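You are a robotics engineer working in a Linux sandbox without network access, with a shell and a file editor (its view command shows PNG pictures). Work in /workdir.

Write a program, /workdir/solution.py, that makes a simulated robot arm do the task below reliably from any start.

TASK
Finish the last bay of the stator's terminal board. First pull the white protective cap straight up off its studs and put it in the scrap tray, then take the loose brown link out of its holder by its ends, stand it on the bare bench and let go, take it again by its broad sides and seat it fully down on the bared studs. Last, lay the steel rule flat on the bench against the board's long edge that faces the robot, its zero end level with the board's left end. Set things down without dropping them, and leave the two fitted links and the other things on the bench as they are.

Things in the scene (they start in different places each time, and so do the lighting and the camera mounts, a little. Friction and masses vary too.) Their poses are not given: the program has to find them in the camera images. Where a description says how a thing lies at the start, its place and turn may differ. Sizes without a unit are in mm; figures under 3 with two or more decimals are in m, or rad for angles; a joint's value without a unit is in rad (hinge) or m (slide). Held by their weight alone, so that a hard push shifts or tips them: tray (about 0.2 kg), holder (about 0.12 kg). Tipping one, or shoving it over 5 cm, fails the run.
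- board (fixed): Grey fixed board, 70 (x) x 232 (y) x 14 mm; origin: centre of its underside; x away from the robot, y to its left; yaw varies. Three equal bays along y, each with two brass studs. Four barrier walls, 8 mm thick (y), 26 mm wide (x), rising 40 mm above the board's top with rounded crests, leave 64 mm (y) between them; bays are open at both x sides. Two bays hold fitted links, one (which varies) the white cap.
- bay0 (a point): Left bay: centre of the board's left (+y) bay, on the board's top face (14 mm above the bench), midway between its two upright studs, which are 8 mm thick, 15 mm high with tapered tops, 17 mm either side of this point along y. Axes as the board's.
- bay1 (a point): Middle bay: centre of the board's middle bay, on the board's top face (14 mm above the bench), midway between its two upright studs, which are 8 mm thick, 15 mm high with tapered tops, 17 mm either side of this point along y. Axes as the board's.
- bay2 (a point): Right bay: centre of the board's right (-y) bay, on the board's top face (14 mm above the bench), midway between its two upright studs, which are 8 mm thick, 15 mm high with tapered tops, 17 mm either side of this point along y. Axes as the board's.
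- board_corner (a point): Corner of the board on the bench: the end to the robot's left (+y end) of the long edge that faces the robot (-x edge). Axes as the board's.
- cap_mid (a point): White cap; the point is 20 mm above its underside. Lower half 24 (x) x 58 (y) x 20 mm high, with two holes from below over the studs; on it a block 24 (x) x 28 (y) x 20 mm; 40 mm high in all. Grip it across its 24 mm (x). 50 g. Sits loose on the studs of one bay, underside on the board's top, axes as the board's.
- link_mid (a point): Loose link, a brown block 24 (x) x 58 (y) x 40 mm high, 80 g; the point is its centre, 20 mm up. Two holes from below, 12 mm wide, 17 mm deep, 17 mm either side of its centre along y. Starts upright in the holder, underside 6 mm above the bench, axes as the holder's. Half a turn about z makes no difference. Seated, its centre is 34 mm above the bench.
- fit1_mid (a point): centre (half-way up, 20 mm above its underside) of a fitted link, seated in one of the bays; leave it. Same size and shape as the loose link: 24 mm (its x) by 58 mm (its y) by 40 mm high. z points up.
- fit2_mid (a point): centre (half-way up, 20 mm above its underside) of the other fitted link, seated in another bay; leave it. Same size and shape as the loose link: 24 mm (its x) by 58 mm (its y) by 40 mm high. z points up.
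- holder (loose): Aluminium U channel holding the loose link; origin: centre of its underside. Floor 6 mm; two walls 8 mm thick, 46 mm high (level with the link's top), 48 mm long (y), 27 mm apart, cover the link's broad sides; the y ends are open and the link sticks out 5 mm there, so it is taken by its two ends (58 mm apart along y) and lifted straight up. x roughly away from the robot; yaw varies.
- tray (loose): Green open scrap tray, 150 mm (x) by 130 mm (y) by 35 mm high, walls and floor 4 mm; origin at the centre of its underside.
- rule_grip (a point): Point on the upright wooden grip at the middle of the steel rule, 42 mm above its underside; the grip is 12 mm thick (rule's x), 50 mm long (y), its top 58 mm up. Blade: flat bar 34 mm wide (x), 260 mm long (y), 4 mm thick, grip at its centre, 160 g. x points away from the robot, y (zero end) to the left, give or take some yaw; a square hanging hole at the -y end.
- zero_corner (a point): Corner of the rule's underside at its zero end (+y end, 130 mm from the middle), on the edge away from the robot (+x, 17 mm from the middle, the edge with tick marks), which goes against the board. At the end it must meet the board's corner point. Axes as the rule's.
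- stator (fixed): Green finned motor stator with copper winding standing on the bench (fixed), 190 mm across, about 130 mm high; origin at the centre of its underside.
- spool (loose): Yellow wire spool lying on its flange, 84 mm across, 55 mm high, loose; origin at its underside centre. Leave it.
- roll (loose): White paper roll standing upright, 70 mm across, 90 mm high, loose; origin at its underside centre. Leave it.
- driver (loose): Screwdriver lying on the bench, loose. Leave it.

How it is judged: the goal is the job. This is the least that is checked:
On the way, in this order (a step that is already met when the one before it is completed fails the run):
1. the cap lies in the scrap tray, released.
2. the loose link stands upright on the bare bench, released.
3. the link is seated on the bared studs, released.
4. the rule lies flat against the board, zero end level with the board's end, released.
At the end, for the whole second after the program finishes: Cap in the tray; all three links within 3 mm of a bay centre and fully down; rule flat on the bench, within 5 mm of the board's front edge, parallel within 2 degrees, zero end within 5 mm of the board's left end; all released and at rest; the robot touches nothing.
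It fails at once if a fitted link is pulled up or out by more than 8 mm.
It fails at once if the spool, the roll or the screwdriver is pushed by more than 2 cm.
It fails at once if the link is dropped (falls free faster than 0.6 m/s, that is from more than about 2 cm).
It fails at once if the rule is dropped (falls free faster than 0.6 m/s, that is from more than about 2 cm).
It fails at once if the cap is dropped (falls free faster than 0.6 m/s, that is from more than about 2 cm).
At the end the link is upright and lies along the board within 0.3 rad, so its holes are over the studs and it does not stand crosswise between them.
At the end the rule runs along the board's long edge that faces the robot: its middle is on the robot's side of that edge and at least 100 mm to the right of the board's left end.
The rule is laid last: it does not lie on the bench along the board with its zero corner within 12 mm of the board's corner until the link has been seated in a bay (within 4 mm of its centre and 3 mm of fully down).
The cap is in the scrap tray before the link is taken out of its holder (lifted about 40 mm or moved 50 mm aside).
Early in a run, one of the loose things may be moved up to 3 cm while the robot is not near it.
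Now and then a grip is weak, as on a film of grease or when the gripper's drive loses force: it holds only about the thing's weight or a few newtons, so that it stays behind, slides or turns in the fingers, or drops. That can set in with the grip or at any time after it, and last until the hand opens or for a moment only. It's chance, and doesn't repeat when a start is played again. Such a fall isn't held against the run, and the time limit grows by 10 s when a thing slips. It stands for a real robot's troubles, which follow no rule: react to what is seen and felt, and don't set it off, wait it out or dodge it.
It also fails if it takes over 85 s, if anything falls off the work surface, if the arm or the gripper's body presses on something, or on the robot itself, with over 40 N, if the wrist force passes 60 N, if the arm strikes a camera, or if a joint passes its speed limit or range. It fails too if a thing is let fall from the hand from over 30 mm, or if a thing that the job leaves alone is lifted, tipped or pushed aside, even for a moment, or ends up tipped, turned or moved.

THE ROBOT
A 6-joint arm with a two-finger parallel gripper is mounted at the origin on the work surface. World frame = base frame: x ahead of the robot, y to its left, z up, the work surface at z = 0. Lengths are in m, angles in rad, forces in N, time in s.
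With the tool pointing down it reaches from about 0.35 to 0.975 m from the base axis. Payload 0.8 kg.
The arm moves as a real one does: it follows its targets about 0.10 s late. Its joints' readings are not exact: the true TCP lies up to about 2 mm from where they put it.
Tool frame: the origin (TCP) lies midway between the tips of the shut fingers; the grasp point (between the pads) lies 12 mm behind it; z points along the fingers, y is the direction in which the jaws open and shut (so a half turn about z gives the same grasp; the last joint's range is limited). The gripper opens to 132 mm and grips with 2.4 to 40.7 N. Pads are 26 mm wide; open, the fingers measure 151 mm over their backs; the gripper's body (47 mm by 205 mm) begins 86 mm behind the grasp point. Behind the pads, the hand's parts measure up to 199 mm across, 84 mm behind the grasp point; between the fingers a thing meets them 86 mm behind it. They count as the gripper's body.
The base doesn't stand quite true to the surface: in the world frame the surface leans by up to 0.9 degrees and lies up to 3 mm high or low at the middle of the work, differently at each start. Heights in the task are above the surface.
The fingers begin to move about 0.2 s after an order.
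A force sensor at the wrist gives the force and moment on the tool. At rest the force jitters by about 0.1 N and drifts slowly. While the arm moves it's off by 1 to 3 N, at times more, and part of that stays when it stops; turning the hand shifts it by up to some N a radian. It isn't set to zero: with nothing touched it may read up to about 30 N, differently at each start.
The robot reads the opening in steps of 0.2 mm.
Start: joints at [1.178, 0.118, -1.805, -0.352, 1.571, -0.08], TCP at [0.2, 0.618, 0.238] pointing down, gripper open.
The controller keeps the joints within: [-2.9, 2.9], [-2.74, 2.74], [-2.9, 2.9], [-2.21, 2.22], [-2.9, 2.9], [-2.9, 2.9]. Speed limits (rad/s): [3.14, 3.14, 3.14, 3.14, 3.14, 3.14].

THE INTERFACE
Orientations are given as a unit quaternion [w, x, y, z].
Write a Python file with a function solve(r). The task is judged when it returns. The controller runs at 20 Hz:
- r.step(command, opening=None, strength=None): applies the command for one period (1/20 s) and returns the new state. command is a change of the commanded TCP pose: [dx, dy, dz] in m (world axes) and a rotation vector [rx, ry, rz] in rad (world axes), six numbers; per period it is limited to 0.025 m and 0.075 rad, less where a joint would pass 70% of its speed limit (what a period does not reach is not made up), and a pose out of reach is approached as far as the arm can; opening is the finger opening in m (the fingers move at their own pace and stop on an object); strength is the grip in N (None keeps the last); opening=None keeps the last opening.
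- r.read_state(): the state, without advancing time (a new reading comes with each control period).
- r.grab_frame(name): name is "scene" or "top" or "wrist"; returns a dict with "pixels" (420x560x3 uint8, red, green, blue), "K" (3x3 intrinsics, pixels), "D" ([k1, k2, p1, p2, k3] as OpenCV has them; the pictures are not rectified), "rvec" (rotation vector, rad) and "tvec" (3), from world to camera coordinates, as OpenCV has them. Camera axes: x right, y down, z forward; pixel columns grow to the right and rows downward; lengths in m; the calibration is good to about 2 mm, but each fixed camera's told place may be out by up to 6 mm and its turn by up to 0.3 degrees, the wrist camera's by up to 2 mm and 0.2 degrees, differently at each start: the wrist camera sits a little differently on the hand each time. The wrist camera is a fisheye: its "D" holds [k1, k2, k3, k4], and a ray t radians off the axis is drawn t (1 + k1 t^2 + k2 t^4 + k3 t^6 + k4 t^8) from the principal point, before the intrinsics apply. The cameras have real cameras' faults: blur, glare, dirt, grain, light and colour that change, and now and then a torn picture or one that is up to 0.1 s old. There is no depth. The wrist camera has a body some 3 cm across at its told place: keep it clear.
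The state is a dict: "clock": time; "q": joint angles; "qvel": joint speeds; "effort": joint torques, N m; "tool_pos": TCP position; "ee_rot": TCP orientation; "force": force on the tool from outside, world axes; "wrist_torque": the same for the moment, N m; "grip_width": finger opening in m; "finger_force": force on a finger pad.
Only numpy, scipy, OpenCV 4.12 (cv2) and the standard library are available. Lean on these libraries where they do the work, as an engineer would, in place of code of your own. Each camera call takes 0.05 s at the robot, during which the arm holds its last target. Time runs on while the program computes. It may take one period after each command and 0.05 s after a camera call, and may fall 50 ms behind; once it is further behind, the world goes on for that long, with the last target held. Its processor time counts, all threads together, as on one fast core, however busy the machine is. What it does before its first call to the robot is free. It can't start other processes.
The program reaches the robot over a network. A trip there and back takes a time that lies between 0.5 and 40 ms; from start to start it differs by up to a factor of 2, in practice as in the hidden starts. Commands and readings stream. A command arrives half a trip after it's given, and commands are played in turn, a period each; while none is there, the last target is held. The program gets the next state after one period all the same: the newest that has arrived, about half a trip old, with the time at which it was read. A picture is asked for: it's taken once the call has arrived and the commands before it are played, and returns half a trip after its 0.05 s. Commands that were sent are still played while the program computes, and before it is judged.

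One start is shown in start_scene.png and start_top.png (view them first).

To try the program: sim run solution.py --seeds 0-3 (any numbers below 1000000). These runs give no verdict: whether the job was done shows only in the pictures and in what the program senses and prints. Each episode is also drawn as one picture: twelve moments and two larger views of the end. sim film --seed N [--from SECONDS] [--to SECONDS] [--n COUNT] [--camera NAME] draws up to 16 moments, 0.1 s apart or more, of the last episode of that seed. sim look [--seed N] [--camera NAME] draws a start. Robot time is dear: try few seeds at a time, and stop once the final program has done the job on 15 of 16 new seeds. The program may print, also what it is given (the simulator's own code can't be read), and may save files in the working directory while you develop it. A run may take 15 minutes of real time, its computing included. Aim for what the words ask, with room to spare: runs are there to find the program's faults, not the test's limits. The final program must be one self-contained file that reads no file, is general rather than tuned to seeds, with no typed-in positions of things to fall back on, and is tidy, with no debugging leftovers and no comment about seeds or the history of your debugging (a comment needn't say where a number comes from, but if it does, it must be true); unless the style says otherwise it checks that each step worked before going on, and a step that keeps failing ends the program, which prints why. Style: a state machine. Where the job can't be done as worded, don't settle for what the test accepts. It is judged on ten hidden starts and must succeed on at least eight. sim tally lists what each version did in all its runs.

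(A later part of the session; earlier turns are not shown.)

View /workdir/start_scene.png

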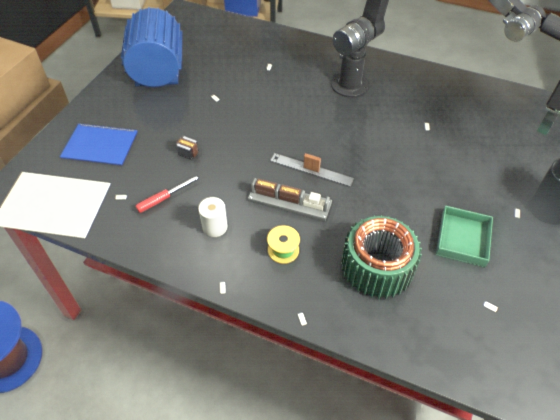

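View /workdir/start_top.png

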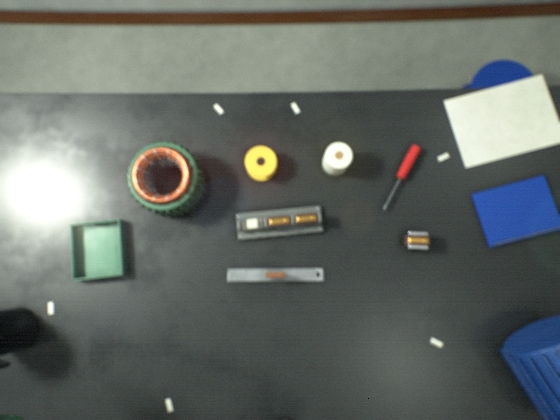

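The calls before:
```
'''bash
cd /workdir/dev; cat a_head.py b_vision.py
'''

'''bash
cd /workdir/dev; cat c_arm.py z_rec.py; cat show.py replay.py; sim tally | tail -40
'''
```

```text
"""Finish the last bay of the stator's terminal board.

The fixed cameras give rough places, found by matching pictures drawn from box models.
The wrist camera gives exact ones, by fitting the models' edges.  A held thing and its
goal are measured in the same pictures, so that the camera's mounting error cancels.
A state machine (class Job) does the work and checks each step before the next.
Units: m, rad, N, s; the box models are written in mm.
"""
from collections import Counter, deque, namedtuple

import cv2
import numpy as np
from scipy.spatial.transform import Rotation

cv2.setNumThreads(1)
MM = 1e-3
UP = np.array([0.0, 0.0, 1.0])


class Failure(Exception):
    """The job cannot go on; the message says why."""


# ---------------------------------------------------------------- poses (4x4 matrices)

def pose(xyz=(0, 0, 0), yaw=0.0, turn=None):
    T = np.eye(4)
    T[:3, :3] = Rotation.from_rotvec(yaw * UP if turn is None else turn).as_matrix()
    T[:3, 3] = xyz
    return T


def hand(xyz, yaw):
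    """Tool pose pointing down, with the wrist camera on the side that yaw points to."""
    return pose(xyz, yaw) @ np.diag([1.0, -1.0, -1.0, 1.0])


def shifted(T, by):
    """T moved along world axes."""
    return pose(by) @ T


def at_height(T, z):
    return shifted(T, (z - T[2, 3]) * UP)


def apply(T, points):
    return np.asarray(points) @ T[:3, :3].T + T[:3, 3]


def yaw_of(T):
    return np.arctan2(T[1, 0], T[0, 0])


def wrap(angle, period=2 * np.pi):
    return (angle + period / 2) % period - period / 2


def twist(A, B):
    """Shift and rotation vector (world axes) that take pose A to pose B."""
    return np.r_[B[:3, 3] - A[:3, 3], Rotation.from_matrix(B[:3, :3] @ A[:3, :3].T).as_rotvec()]


inv, norm = np.linalg.inv, np.linalg.norm


# ---------------------------------------------------------------- models of the things

BENCH, GREY, STEEL, WHITE = (70, 70, 72), (100, 100, 102), (160, 164, 170), (225, 225, 215)
BROWN, BRASS, WOOD = (90, 56, 48), (195, 145, 65), (180, 115, 75)
GREEN, COPPER, YELLOW = (70, 135, 100), (225, 135, 90), (235, 225, 70)

# Colour changes on crossing an outline inwards; ANY accepts every change, REDDER ones are faint.
ANY, LIGHTER, YELLOWER, REDDER = (0, 0, 0), (.58, .58, .58), (.75, .62, -.2), (.82, -.41, -.41)
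OPPONENT = np.array([[.2, .2, .2], [.7, 0, -.7], [-.6, 1.2, -.6]])   # brightness, warmth, greenness

Box = namedtuple("Box", "low high colour edge")
CORNERS = np.array([[x, y, z] for z in (1, 0) for x, y in ((0, 0), (1, 0), (1, 1), (0, 1))])


def box(size, z=0, x=0, y=0, colour=GREY, edge=None):
    """A box standing at height z; with an edge given, the outline of its top is fitted."""
    low = np.array([x - size[0] / 2, y - size[1] / 2, z]) * MM
    return Box(low, low + np.array(size) * MM, colour, edge)


class Model:
    """A thing made of boxes.  Its origin is the centre of its underside.

    It is told by its colours, which survive glare, and by its brightness with the given weight.
    """

    def __init__(self, boxes, level, brightness=0.15, ground=BENCH):
        self.boxes, self.ground = boxes, ground
        self.channels = np.float32(OPPONENT * [[brightness], [1], [1]])
        self.level = level * MM     # height of its most telling features
        self.low = np.array([b.low for b in boxes])
        self.high = np.array([b.high for b in boxes])
        self.size = self.high.max(axis=0) - self.low.min(axis=0)
        self.top = self.high[:, 2].max()
        self.corners = self.low[:, None] + CORNERS * (self.high - self.low)[:, None]
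        rows = []
        for b, top in zip(boxes, self.corners[:, :4]):
            if b.edge is None:
                continue
            for p, q in zip(top, np.roll(top, -1, axis=0)):
                length = norm(q - p)
                count = int(np.clip(length / (2.5 * MM), 6, 30))
                for s in np.linspace(2 * MM, length - 2 * MM, count):
                    rows.append((p + (q - p) * s / length, (q - p) / length, b.edge))
        self.points, self.along, self.change = np.array(rows, float).reshape(-1, 3, 3).transpose(1, 0, 2)
        self.groups = (np.abs(self.along[:, :2]) > 0.5) & np.any(self.change != REDDER, axis=1)[:, None]

    def nudged(self, by):
        """A small shift and turn, in the model's axes and about its telling features."""
        return pose(by[:3] + self.level * UP, turn=by[3:]) @ pose(-self.level * UP)


def link_boxes(y=0, z=0):
    return [box((24, 58, 40), z, y=y, colour=BROWN, edge=REDDER),
            box((12, 50, 0.4), z + 40, y=y, colour=BRASS, edge=YELLOWER)]


def cap_boxes(y=0, z=0):
    return [box((24, 58, 20), z, y=y, colour=(200, 200, 190)), box((24, 28, 20), z + 20, y=y, colour=WHITE)]


def board_model(bay, filling=None, brightness=0.15):
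    """The board with its two fitted links, and cap_boxes, link_boxes or nothing in the bay.

    What is in that bay has play on the studs, so its edges are not fitted.
    """
    boxes = [box((70, 232, 14), edge=ANY)] + [box((26, 8, 40), 14, y=y) for y in (108, 36, -36, -108)]
    for i, y in enumerate(BAY_Y):
        if i != bay:
            boxes += link_boxes(y / MM, 14)
        elif filling:
            boxes += [b._replace(edge=None) for b in filling(y / MM, 14)]
    return Model(boxes, 54, brightness)


def ring_boxes(radius, size, height, colour):
    return [box((size, size, height), 0, radius * np.cos(a), radius * np.sin(a), colour)
            for a in np.linspace(0, 2 * np.pi, 24, endpoint=False)]


def hand_model(width):
    """Fingers and gripper body in the tool frame, as they block the wrist camera's view."""
    half = width / 2 / MM
    return Model([box((36, 205, 60), -158)]
                 + [box((26, 9, 35), -35, y=s * (half + 6.5)) for s in (-1, 1)]
                 + [box((30, 28, 63), -98, y=s * (half + 17)) for s in (-1, 1)], 0)


BAY_Y = (72 * MM, 0.0, -72 * MM)
LINK = Model(link_boxes(), 40)
LINK_LYING = Model([box((40, 58, 24), colour=BROWN)], 24)
LINK_INVERTED = Model([box((24, 58, 40), colour=BROWN)], 40)
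HOLDER = Model([box((8, 48, 46), -6, x, colour=STEEL) for x in (-17.5, 17.5)], 40)     # about the link's origin
LINK_IN_HOLDER = Model(HOLDER.boxes + link_boxes(), 40, 0.5)
CAP = Model(cap_boxes(), 40, 1)
CAPS = [CAP,
        Model([box((20, 58, 24), x=-10, colour=WHITE), box((20, 28, 24), x=10, colour=WHITE)], 24, 1),
        Model([box((24, 28, 20), colour=WHITE), box((24, 58, 20), 20, colour=WHITE)], 40, 1)]
CAPS_IN_TRAY = [Model(m.boxes, m.level / MM, 0.3, GREEN) for m in CAPS]
RULE = Model([box((34, 260, 4), colour=STEEL, edge=ANY), box((12, 50, 54), 4, colour=WOOD, edge=REDDER)], 4, 0.5)
TRAY = Model([box((150, 130, 35), colour=GREEN)], 35, 0.1)
SPOOL = Model(ring_boxes(26, 24, 55, YELLOW), 55)
ROLL = Model(ring_boxes(25, 16, 90, WHITE) + [box((22, 22, 90), colour=(225, 190, 145))], 90, 1)
STATOR = Model(ring_boxes(82, 22, 105, (45, 95, 70)) + ring_boxes(62, 20, 130, COPPER), 125, 0.2)


# ---------------------------------------------------------------- seeing

Match = namedtuple("Match", "score pose")


class View:
    """One picture with its calibration."""

    def __init__(self, frame):
        self.covers = []        # (model, pose) of what may hide things
        self.tool = None        # the tool's pose, for a wrist picture
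        self.pixels = np.asarray(frame["pixels"], np.float32)
        self.K, self.D = np.asarray(frame["K"], float), np.ravel(frame["D"]).astype(float)
        self.from_world = pose(np.ravel(frame["tvec"]), turn=np.ravel(frame["rvec"]))
        self.eye = inv(self.from_world)[:3, 3]

    def project(self, points):
        """Pixel coordinates; the cameras' distortion is radial only."""
        p = apply(self.from_world, points)
        r = np.hypot(p[..., 0], p[..., 1]) + 1e-12
        if len(self.D) == 4:
            t, terms = np.arctan2(r, p[..., 2]), self.D
        else:
            t, terms = r / p[..., 2], self.D[[0, 1, 4]]
        scale = t * np.polyval(np.r_[terms[::-1], 1], t * t) / r
        return p[..., :2] * scale[..., None] * np.diag(self.K)[:2] + self.K[:2, 2]

    def sample(self, uv):
        return cv2.remap(self.pixels, uv.astype(np.float32), None, cv2.INTER_LINEAR,
                         borderMode=cv2.BORDER_REPLICATE)

    def plan(self, centre, half, z, cell):
        """The picture laid out on the plane at height z (rows: x, columns: y), and its grid."""
        axes = [c + cell * np.arange(-n, n + 1) for c, n in zip(centre, np.ceil(np.divide(half, cell)))]
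        grid = np.dstack(np.meshgrid(*axes, indexing="ij"))
        return self.sample(self.project(np.dstack([grid, np.full(grid.shape[:2], z)]))), grid

    def draw(self, model, T, cell, margin=12 * MM):
        """How the model at T would look in a plan, and where its origin lies in that drawing."""
        p = apply(T, model.corners)
        rise = (self.eye[2] - T[2, 3] - model.level) / (self.eye[2] - p[..., 2:])
        flat = self.eye[:2] + (p[..., :2] - self.eye[:2]) * rise - T[:2, 3]
        origin = np.ceil((margin - flat.min(axis=(0, 1))) / cell).astype(int)
        size = origin + np.ceil((margin + flat.max(axis=(0, 1))) / cell).astype(int) + 1
        picture = np.full((*size, 3), model.ground, np.uint8)
        outlines = np.ascontiguousarray(np.round((flat / cell + origin)[..., ::-1] * 16), np.int32)
        for b, outline in zip(model.boxes, outlines):
            cv2.fillConvexPoly(picture, cv2.convexHull(outline), [.7 * c for c in b.colour], cv2.LINE_AA, 4)
        for b, outline in zip(model.boxes, outlines):
            cv2.fillConvexPoly(picture, outline[:4], b.colour, cv2.LINE_AA, 4)
        return picture.astype(np.float32), origin

    def match(self, model, centre, half, yaws, cell, avoid=()):
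        """Best place for the model within half of centre, outside the (model, pose, margin) to avoid."""
        def features(picture):
            return cv2.GaussianBlur(cv2.transform(picture, model.channels), (0, 0), 0.9)

        drawings = [self.draw(model, pose(centre, yaw), cell) for yaw in yaws]
        pad = np.max([np.maximum(o, np.array(d.shape[:2]) - o) for d, o in drawings], axis=0)
        plan, grid = self.plan(centre[:2], np.add(half, pad * cell), centre[2] + model.level, cell)
        plan, grid = features(plan), grid[pad[0]:-pad[0], pad[1]:-pad[1]]
        free = np.ones(grid.shape[:2], bool)
        for other, T, margin in avoid:
            free &= clearance(other, T, grid) > margin
        best = Match(-1.0, pose(centre))
        for yaw, (drawing, origin) in zip(yaws, drawings):
            (i, j), (rows, columns) = pad - origin, np.add(free.shape, drawing.shape[:2]) - 1
            scores = cv2.matchTemplate(plan[i:i + rows, j:j + columns], features(drawing), cv2.TM_CCOEFF_NORMED)
            _, score, _, (column, row) = cv2.minMaxLoc(scores * free)
            if score > best.score:
                best = Match(score, pose((*grid[row, column], centre[2]), yaw))
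        return best

    def match_near(self, model, T, half, turn, cell, avoid=()):
        yaws = yaw_of(T) + np.linspace(-turn, turn, 7 if turn else 1)
        return self.match(model, T[:3, 3], (half, half), yaws, cell, avoid)

    def visible(self, model, T):
        """Which of the model's edge points are in the picture and not hidden."""
        points = apply(T, model.points)
        uv = self.project(points)
        seen = np.all((uv > 6) & (uv < np.array(self.pixels.shape[1::-1]) - 6), axis=1)
        seen &= ~hidden(points, self.eye, model, T, -0.3 * MM)
        for cover, where in self.covers:
            seen &= ~hidden(points, self.eye, cover, where, 1.5 * MM)
        return seen

    def edges(self, model, T, seen, reach):
        """Search across the outline: per point, pixels moved per freedom, offset and strength found."""
        points, along, change = model.points[seen], model.along[seen], model.change[seen]
        uv = self.project(apply(T, points))
        tangent = self.project(apply(T, points + MM * along)) - uv
        tangent /= norm(tangent, axis=1, keepdims=True)
        inward = self.project(apply(T, points + MM * np.cross(UP, along))) - uv
        normal = tangent[:, ::-1] * (1, -1)
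        normal *= np.sign(np.sum(normal * inward, axis=1))[:, None]
        steps = np.arange(-reach - 1.5, reach + 1.6, 0.5)
        line = uv[:, None] + steps[:, None] * normal[:, None]
        profile = sum(self.sample(line + s * tangent[:, None]) for s in (-1.2, 0, 1.2)) / 3
        slope = profile[:, 4:] + profile[:, 3:-1] - profile[:, 1:-3] - profile[:, :-4]
        steps = steps[2:-2]
        strength = np.where(change.any(axis=1)[:, None], np.einsum("nsc,nc->ns", slope, change),
                            norm(slope, axis=2))
        before, middle, after = strength[:, :-2], strength[:, 1:-1], strength[:, 2:]
        peaks = np.maximum(middle, 0) * ((middle >= before) & (middle >= after))
        k = np.arange(len(uv)), np.argmax(peaks * np.exp(-0.4 * (steps[1:-1] / reach) ** 2), axis=1)
        bend = np.maximum((2 * middle - before - after)[k], 1e-3)
        offset = steps[1:-1][k[1]] + 0.25 * np.clip((after - before)[k] / bend, -1, 1)
        moved = [self.project(apply(T @ model.nudged(d), points)) - uv for d in np.eye(6) * 1e-4]
        return np.c_[np.sum(moved * normal, axis=2).T * 1e4, offset, peaks[k]]


def fit(views, model, T, slack):
    """Fit the model's edges to the pictures, starting at T.

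    slack is how far each of the six freedoms (model axes) is expected to stray.
    The score is the share of the clear edges' visible points that were found, along
    whichever of the model's axes that is less.
    """
    parts = [(v, seen) for v in views if (seen := v.visible(model, T)).sum() >= 20]
    if not parts:
        return Match(0.0, T)
    total = np.zeros(6)
    for reach in (7, 5, 4, 3, 2.5, 2, 2):
        rows = np.vstack([v.edges(model, T, seen, reach) for v, seen in parts])
        J, offset, strength = rows[:, :6] * slack, rows[:, 6], rows[:, 7]
        step = np.zeros(6)
        for _ in range(4):
            weight = np.minimum(strength / 50, 1) / (1 + ((offset - J @ step) / (0.4 * reach)) ** 2) ** 2
            step = np.linalg.solve(J.T @ (J * weight[:, None]) + np.eye(6), J.T @ (weight * offset) - total)
        total += step
        T = T @ model.nudged(step * slack)
    found = (np.abs(offset - J @ step) < 1.5) & (strength > 22)
    groups = np.concatenate([model.groups[seen] for _, seen in parts])
    return Match(min((found[g].mean() for g in groups.T if g.sum() >= 5), default=0.0), T)


def triangulate(views, poses, model):
    """Pose of a thing that two views place differently because its height was guessed."""
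    points = [T[:3, 3] + model.level * UP for T in poses]
    rays = [p - v.eye for p, v in zip(points, views)]
    t = np.linalg.lstsq(np.c_[rays[0], -rays[1]], points[1] - points[0], rcond=None)[0]
    return shifted(poses[0], t[0] * rays[0])


def hidden(points, eye, model, T, margin):
    """Which points have a box of the model, grown by margin, between them and the eye."""
    p, e = apply(inv(T), points)[:, None], apply(inv(T), eye)
    ray = e - p + 1e-12
    a, b = (model.low - margin - p) / ray, (model.high + margin - p) / ray
    enter, leave = np.minimum(a, b).max(axis=2), np.maximum(a, b).min(axis=2)
    solid = np.all(model.high - model.low + 2 * margin > 0, axis=1)
    return np.any((enter < leave) & (leave > 0) & (enter < 1) & solid, axis=1)


def clearance(model, T, xy, above=-np.inf):
    """Distance over the bench from points to the rectangle round the model's boxes that reach above a height."""
    local = (np.asarray(xy) - T[:2, 3]) @ pose(yaw=yaw_of(T))[:2, :2]
    tall = (T[2, 3] + model.high[:, 2] > above)[:, None]
    low, high = np.where(tall, model.low, 1).min(axis=0)[:2], np.where(tall, model.high, -1).max(axis=0)[:2]
    return norm(np.maximum(np.maximum(low - local, local - high), 0), axis=-1)


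def clutter(view, centre, half, cell):
    """Mask of the places on the bench where the picture shows anything but bare bench."""
    plan, grid = view.plan(centre, half, 0.0, cell)
    plan = cv2.transform(plan, OPPONENT)
    detail = norm(cv2.GaussianBlur(plan, (0, 0), 1.0) - cv2.GaussianBlur(plan, (0, 0), 3.0), axis=2)
    return detail > max(4.0, 5 * np.median(detail)), grid
```

```text

# ---------------------------------------------------------------- the arm

PERIOD = 0.05
START_JOINTS = np.array([1.178, 0.118, -1.805, -0.352, 1.571, -0.08])
JOINT_AXES = np.array([[0, 0, 1], [0, 1, 0], [0, -1, 0], [0, 1, 0], [0, 0, 1], [0, -1, 0]], float)
JOINT_PLACES = np.array([[0, 0, 0], [0, .05181, .20725], [0, 0, .42546], [0, 0, .46417], [0, 0, .16211], [0, 0, 0]])
TOOL_PLACE = pose((0, -.23134, 0), turn=(0, -np.pi / 2, 0)) @ pose(turn=(np.pi / 2, 0, 0))
# Shoulder and elbow, as fitted to the joint torques the robot reports.
FRICTION, STIFFNESS = np.array([4.5, 3.6]), np.array([1500.0, 600.0])      # N m, N m / rad
INTEGRATOR_TIME, INTEGRATES_BELOW = 0.18, 0.3       # s, rad/s: the robot's own correction of joint errors
STRENGTH = 28.0


class Lost(Exception):
    """The held thing has left the fingers."""


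def kinematics(q):
    """Tool pose and Jacobian at joint angles q."""
    T, axes, places = np.eye(4), [], []
    for angle, axis, place in zip(q, JOINT_AXES, JOINT_PLACES):
        T = T @ pose(place, turn=angle * axis)
        axes.append(T[:3, :3] @ axis)
        places.append(T[:3, 3])
    T = T @ TOOL_PLACE
    return T, np.c_[np.cross(axes, T[:3, 3] - places), axes].T


def weight_torques(q):
    """Torques with which shoulder and elbow carry the arm."""
    upper, fore, wrist = np.sin(np.cumsum(q[1:4] * (1, -1, 1))) * (20.2, 9.9, 1.95)
    return np.array([-upper - fore - wrist, fore + wrist])


def coordinates(T):
    """Tool pose as position, yaw and the two tilts, the form in which paths are interpolated."""
    return np.r_[T[:3, 3], Rotation.from_matrix(T[:3, :3] * (1, -1, -1)).as_euler("ZYX")]


def from_coordinates(c):
    return pose(c[:3], turn=Rotation.from_euler("ZYX", c[3:]).as_rotvec()) @ hand((0, 0, 0), 0)


class Arm:
    """Straight-line moves, moves into contact, the gripper and the cameras."""

    def __init__(self, robot):
        self.robot = robot
        self.goal = self.sent = kinematics(START_JOINTS)[0]
        self.load = None                # friction torques in shoulder and elbow while moving
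        self.kick = np.zeros(2)         # their extra offsets, to break them loose
        self.opening = None
        self.held_width = None
        self.mounts = []                # the wrist camera in the tool frame, once per picture
        self.states = deque([robot.read_state()] * 3, maxlen=3)

    @property
    def tool(self):
        s = self.states[-1]
        return pose(s["tool_pos"], turn=Rotation.from_quat(s["ee_rot"], scalar_first=True).as_rotvec())

    @property
    def width(self):
        return self.states[-1]["grip_width"]

    @property
    def force(self):
        return np.mean([s["force"] for s in self.states], axis=0)

    def step(self, goal=None):
        """One period towards goal, or at rest.

        A joint that turns back sticks until its friction is overcome, which would bend the
        path by several mm.  It gets a kick, which fades as the robot's integrator takes over.
        """
        target = self.goal
        if goal is None:
            self.load, self.kick = None, np.zeros(2)
        else:
            state = self.robot.read_state()
            q = np.asarray(state["q"])
            J = kinematics(q)[1]
            if self.load is None:
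                self.load = np.clip(state["effort"][1:3] - weight_torques(q), -FRICTION, FRICTION)
            rates = np.linalg.solve(J, twist(self.goal, goal)) / PERIOD
            load = np.where(np.abs(rates[1:3]) > 0.002, np.sign(rates[1:3]) * FRICTION, self.load)
            fading = 0.0 if np.abs(rates).max() > INTEGRATES_BELOW else PERIOD / INTEGRATOR_TIME
            self.kick = self.kick * (1 - fading) + (load - self.load) / STIFFNESS
            self.goal, self.load = goal, load
            offset = J[:, 1:3] @ self.kick
            target = pose(goal[:3, 3] + offset[:3], turn=offset[3:]) @ pose(-goal[:3, 3]) @ goal
        self.states.append(self.robot.step(np.round(twist(self.sent, target), 9), self.opening, STRENGTH))
        self.sent = target
        if self.held_width and self.width < self.held_width - 5 * MM:
            self.held_width = None
            raise Lost

    def path(self, T, speed):
        """Poses along a straight line to T, one per period, starting and ending gently."""
        a, b = coordinates(self.goal), coordinates(T)
        d = b - a
        swing = np.arctan2(b[1], b[0]) - np.arctan2(a[1], a[0])
        time = max(norm(d[:3]) / speed, norm(d[3:]) / 1.35, abs(d[3] - 1.4 * swing) / 1.9,
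                   norm(d[4:]) / 0.8, np.sqrt(norm(d[:3]) / 1.2), PERIOD)
        ramp = int(np.clip(4 + norm(d[:3]) / time / 0.03 + norm(d[3:]) / time * 2, 4, 14))
        rates = np.convolve(np.ones(int(np.ceil(time / PERIOD))), np.hanning(ramp + 2)[1:-1])
        return (from_coordinates(a + d * s) for s in np.cumsum(rates) / rates.sum())

    def move(self, T, speed=0.4):
        for goal in self.path(T, speed):
            self.step(goal)

    def rise(self, z, speed=0.25):
        if self.goal[2, 3] < z:
            self.move(at_height(self.goal, z), speed)

    def settle(self, within=np.inf, patience=24):
        """Wait until the tool stands still, and near its goal if that is asked for."""
        for count in range(patience):
            self.step()
            drift = np.ptp([s["tool_pos"] for s in self.states], axis=0)
            turning = np.ptp([s["q"][5] for s in self.states])
            near = norm(twist(self.tool, self.goal)[:3]) < within
            if count >= 2 and norm(drift) < 0.7 * MM and turning < 0.002 and near:
                return

    def feel(self, goals, direction, limit):
        """Follow goals until something pushes back against direction with limit N.  True on contact."""
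        zero = self.force
        for goal in goals:
            self.step(goal)
            push = [(zero - s["force"]) @ direction for s in self.states]
            if min(push[-2:]) > limit or push[-1] > limit + 3:
                self.goal = shifted(self.goal, direction * (direction @ twist(self.goal, self.tool)[:3]))
                self.step()
                return True
        return False

    def descend(self, T, speed):
        """Go down to T through what should be free air.  False if something is in the way."""
        return not self.feel(self.path(T, speed), -UP, 8.0)

    def touch(self, direction, distance, limit=3.5, speed=0.02):
        """Creep along direction, at most by distance.  True on contact."""
        start, steps = self.goal, np.arange(0, distance, speed * PERIOD) + speed * PERIOD
        return self.feel((shifted(start, direction * s) for s in steps), direction, limit)

    def grip(self):
        """Shut the fingers and wait until they have stopped.  Returns the force on a pad."""
        self.opening = 0.0
        for count in range(40):
            self.step()
            if count >= 6 and np.ptp([s["grip_width"] for s in self.states]) < 0.3 * MM:
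                break
        return self.states[-1]["finger_force"]

    def release(self, opening):
        self.opening, self.held_width = opening, None
        for _ in range(30):
            self.step()
            if abs(self.width - opening) < 4 * MM:
                return

    def overview(self):
        return [View(self.robot.grab_frame(camera)) for camera in ("top", "scene")]

    def picture(self):
        """A wrist picture, once the arm is still.  Its attribute tool is the tool's pose in it."""
        self.settle()
        view = View(self.robot.grab_frame("wrist"))
        self.mounts.append(twist(np.eye(4), inv(view.from_world @ self.tool)))
        mount = np.median(self.mounts, axis=0)
        view.tool = inv(pose(mount[:3], turn=mount[3:]) @ view.from_world)
        view.covers.append((hand_model(self.width), view.tool))
        return view


# ---- development recorder
import pickle, os, time, traceback
LOG={'steps':[],'frames':[],'fits':[],'notes':[]}
VERB=False
_solve=solve
_fit=fit
_R=[None]
def now(): return _R[0].read_state()['clock']
def fit(views,model,T,slack):
    m=_fit(views,model,T,slack)
    if views[-1].tool is not None: print('      fit f%d %.2f'%(views[-1].idx,m.score),twist(T,m.pose)[:3]*1e3,np.degrees(twist(T,m.pose)[3:]),'at',m.pose[:3,3]*1e3) if VERB else None
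    LOG['fits'].append(dict(t=now(),views=[v.idx for v in views],points=model.points,T0=T,T=m.pose,score=m.score,slack=slack,seen=[v.visible(model,m.pose) for v in views],boxes=[tuple(b) for b in model.boxes]))
    return m
_vi=View.__init__
def _init(self,frame):
    _vi(self,frame); self.idx=len(LOG['frames']); LOG['frames'].append(dict(frame,state=_R[0].read_state()))
View.__init__=_init
_st=Arm.step
def _step(self,goal=None):
    try: _st(self,goal)
    finally: LOG['steps'].append((self.goal,self.sent,self.states[-1],np.r_[self.kick,0]*.5,goal is not None))
Arm.step=_step
_touch=Arm.touch
def _t(self,d,dist,*a,**k):
    z=self.force; p=self.tool[:3,3]; n=len(LOG['steps']); ok=_touch(self,d,dist,*a,**k)
    print('    touch',ok,'moved %.1f of %.1f'%((self.tool[:3,3]-p)@d*1e3,dist*1e3),'peak %.1f'%max((z-s[2]['force'])@d for s in LOG['steps'][n:]),'z %.1f'%(self.tool[2,3]*1e3))
    return ok
Arm.touch=_t
def solve(r):
    np.set_printoptions(precision=2,suppress=True,linewidth=200)
    _R[0]=r
    try: _solve(r)
    except Exception: traceback.print_exc(file=__import__('sys').stdout)
    name='data/run_%d.pkl'%(time.time()*1000%1e9)
    ff=[(s[2]['clock'],s[2]['finger_force']) for k,s in enumerate(LOG['steps'][2:-6],2) if s[2]['finger_force']<24 and LOG['steps'][k-1][2]['finger_force']>=24 and abs(LOG['steps'][k+2][2]['grip_width']-LOG['steps'][k-1][2]['grip_width'])<.002]; print('dips',np.array(ff).ravel())
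    print('END %.1f'%now(),name)
    pickle.dump(LOG,open(name,'wb'))
from util import *
import sys
exec(open('a_head.py').read()+open('b_vision.py').read()+open('c_arm.py').read())
L=pickle.load(open(sys.argv[2] if '/' in sys.argv[2] else f'../data/run_{sys.argv[2]}.pkl','rb'))
def grid(t,n):
    while len(t)%n: t.append(t[0]*0)
    return np.vstack([np.hstack(t[i:i+n]) for i in range(0,len(t),n)])
def lab(im,s): cv2.putText(im,s,(4,14),0,.5,(0,255,255),1,cv2.LINE_AA); return im
if sys.argv[1]=='frames':
    idx=eval(sys.argv[3]) if len(sys.argv)>3 else range(len(L['frames']))
    save('m.png',grid([lab(L['frames'][i]['pixels'].copy(),'%d t=%.1f'%(i,L['frames'][i]['state']['clock'])) for i in idx],3 if len(idx)<13 else 4))
if sys.argv[1]=='fits':
    t=[]; t0,t1=(float(sys.argv[3]),float(sys.argv[4])) if len(sys.argv)>3 else (0,999)
    for k,F in enumerate(L['fits']):
        if not t0<=F['t']<=t1: continue
        i=F['views'][-1]; v=View(L['frames'][i]); uv=v.project(apply(F['T'],F['points'])); u=uv[F['seen'][-1]] if F['seen'][-1].any() else uv
        S=float(np.clip(330/np.ptp(u,axis=0).max(),1,3)); c=(u.min(0)+u.max(0))/2
        im=cv2.resize(L['frames'][i]['pixels'],None,fx=S,fy=S,interpolation=cv2.INTER_CUBIC)
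        for p in u[::2]: cv2.circle(im,tuple(np.round(((p+.5)*S-.5)*16).astype(int)),8,(0,255,0),-1,cv2.LINE_AA,4)
        t.append(lab(cv2.getRectSubPix(im,(360,400),tuple(c*S)),'%d f%d t=%.1f s=%.2f'%(k,i,F['t'],F['score'])))
    save('m.png',grid(t,5))
if sys.argv[1]=='track':
    S=L['steps']; t=np.array([s[2]['clock'] for s in S]); G=np.array([s[0][:3,3] for s in S]); P=np.array([s[2]['tool_pos'] for s in S]); Fo=np.array([s[2]['force'] for s in S]); Fo-=Fo[0]
    t0,t1=(float(sys.argv[3]),float(sys.argv[4])) if len(sys.argv)>3 else (0,t[-1])
    Gd=np.stack([np.interp(t-.085,t,G[:,j]) for j in range(3)],1); W,H=1700,180; im=np.full((H*6,W,3),255,np.uint8)
    def pl(j,y,sc,col): cv2.polylines(im,[np.c_[(t-t0)/(t1-t0)*W,H*(j+.5)-y/sc*H/2].astype(np.int32)],False,col,1,cv2.LINE_AA)
    for x in np.arange(np.ceil(t0),t1): X=int((x-t0)/(t1-t0)*W); cv2.line(im,(X,0),(X,H*6),(230,230,230)); cv2.putText(im,'%d'%x,(X,10),0,.35,(0,0,0))
    for j in range(3):
        for l in (-.002,0,.002): pl(j,0*t+l,.008,(200,200,200))
        pl(j,P[:,j]-Gd[:,j],.008,(255,0,0)); pl(j,np.array([s[3][j] for s in S]),.008,(0,160,0)); pl(j,np.tanh(np.gradient(G[:,j],t)*5),1.2,(0,0,255))
        pl(4,Fo[:,j],15,[(255,0,0),(0,160,0),(0,0,255)][j])
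    pl(3,P[:,2]-.1,.1,(0,0,0)); pl(5,np.array([s[2]['grip_width'] for s in S])-.05,.05,(0,0,0)); pl(5,np.array([s[2]['finger_force'] for s in S])-20,20,(255,0,0))
    save('m2.png',im)
from util import *
import sys
exec(open('../solution.py').read())
np.set_printoptions(precision=2,suppress=True,linewidth=220,floatmode='fixed')
def tool(s): return pose(s["tool_pos"], turn=Rotation.from_quat(s["ee_rot"], scalar_first=True).as_rotvec())
MOUNT=pose(np.array([72.1,-2.03,-165.8])*MM,turn=np.array([-203.3,-202.85,1561.4])*MM)
def V(L,i):
    f=L['frames'][i]; v=View(f); v.tool=inv(MOUNT@v.from_world); v.covers=[(hand_model(f['state']['grip_width']),v.tool)]; return v
def M(F):
    bs=[Box(*b) for b in F['boxes']]
    return Model(bs,4 if bs[0].high[1]>.125 else 54 if bs[0].high[1]>.1 else 40)
versions 1-7: 18 runs
version 8, dev/run_b.py: 1 runs, on seeds 23; peak wrist force 2 N, highest fall 0 mm, largest shift of a thing to be left alone 0 mm
version 9, dev/run_c.py: 1 runs, on seeds 24; peak wrist force 6 N, highest fall 0 mm, largest shift of a thing to be left alone 0 mm
version 10, dev/run_d.py: 1 runs, on seeds 25; peak wrist force 35 N, highest fall 31 mm, largest shift of a thing to be left alone 61 mm
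version 11, dev/run.py: 2 runs, on seeds 23-24; peak wrist force 19 N, highest fall 0 mm, largest shift of a thing to be left alone 2 mm
version 12, dev/run_a.py: 1 runs, on seeds 22; peak wrist force 6 N, highest fall 33 mm, largest shift of a thing to be left alone 2 mm
version 13, dev/run_d.py: 1 runs, on seeds 25; peak wrist force 6 N, highest fall 19 mm, largest shift of a thing to be left alone 5 mm
version 14, dev/run_a.py: 1 runs, on seeds 26; peak wrist force 9 N, highest fall 30 mm, largest shift of a thing to be left alone 0 mm
version 15, dev/run_b.py: 1 runs, on seeds 27; peak wrist force 13 N, highest fall 25 mm, largest shift of a thing to be left alone 0 mm
version 16, dev/run_c.py: 1 runs, on seeds 28; peak wrist force 8 N, highest fall 31 mm, largest shift of a thing to be left alone 0 mm
version 17, dev/run_b.py: 1 runs, on seeds 27; peak wrist force 11 N, highest fall 24 mm, largest shift of a thing to be left alone 0 mm
version 18, dev/run_c.py: 1 runs, on seeds 24; peak wrist force 2 N, highest fall 0 mm, largest shift of a thing to be left alone 0 mm
version 19, dev/run_a.py: 1 runs, on seeds 29; peak wrist force 4 N, highest fall 53 mm, largest shift of a thing to be left alone 0 mm
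The program as it stands hasn't run.
```

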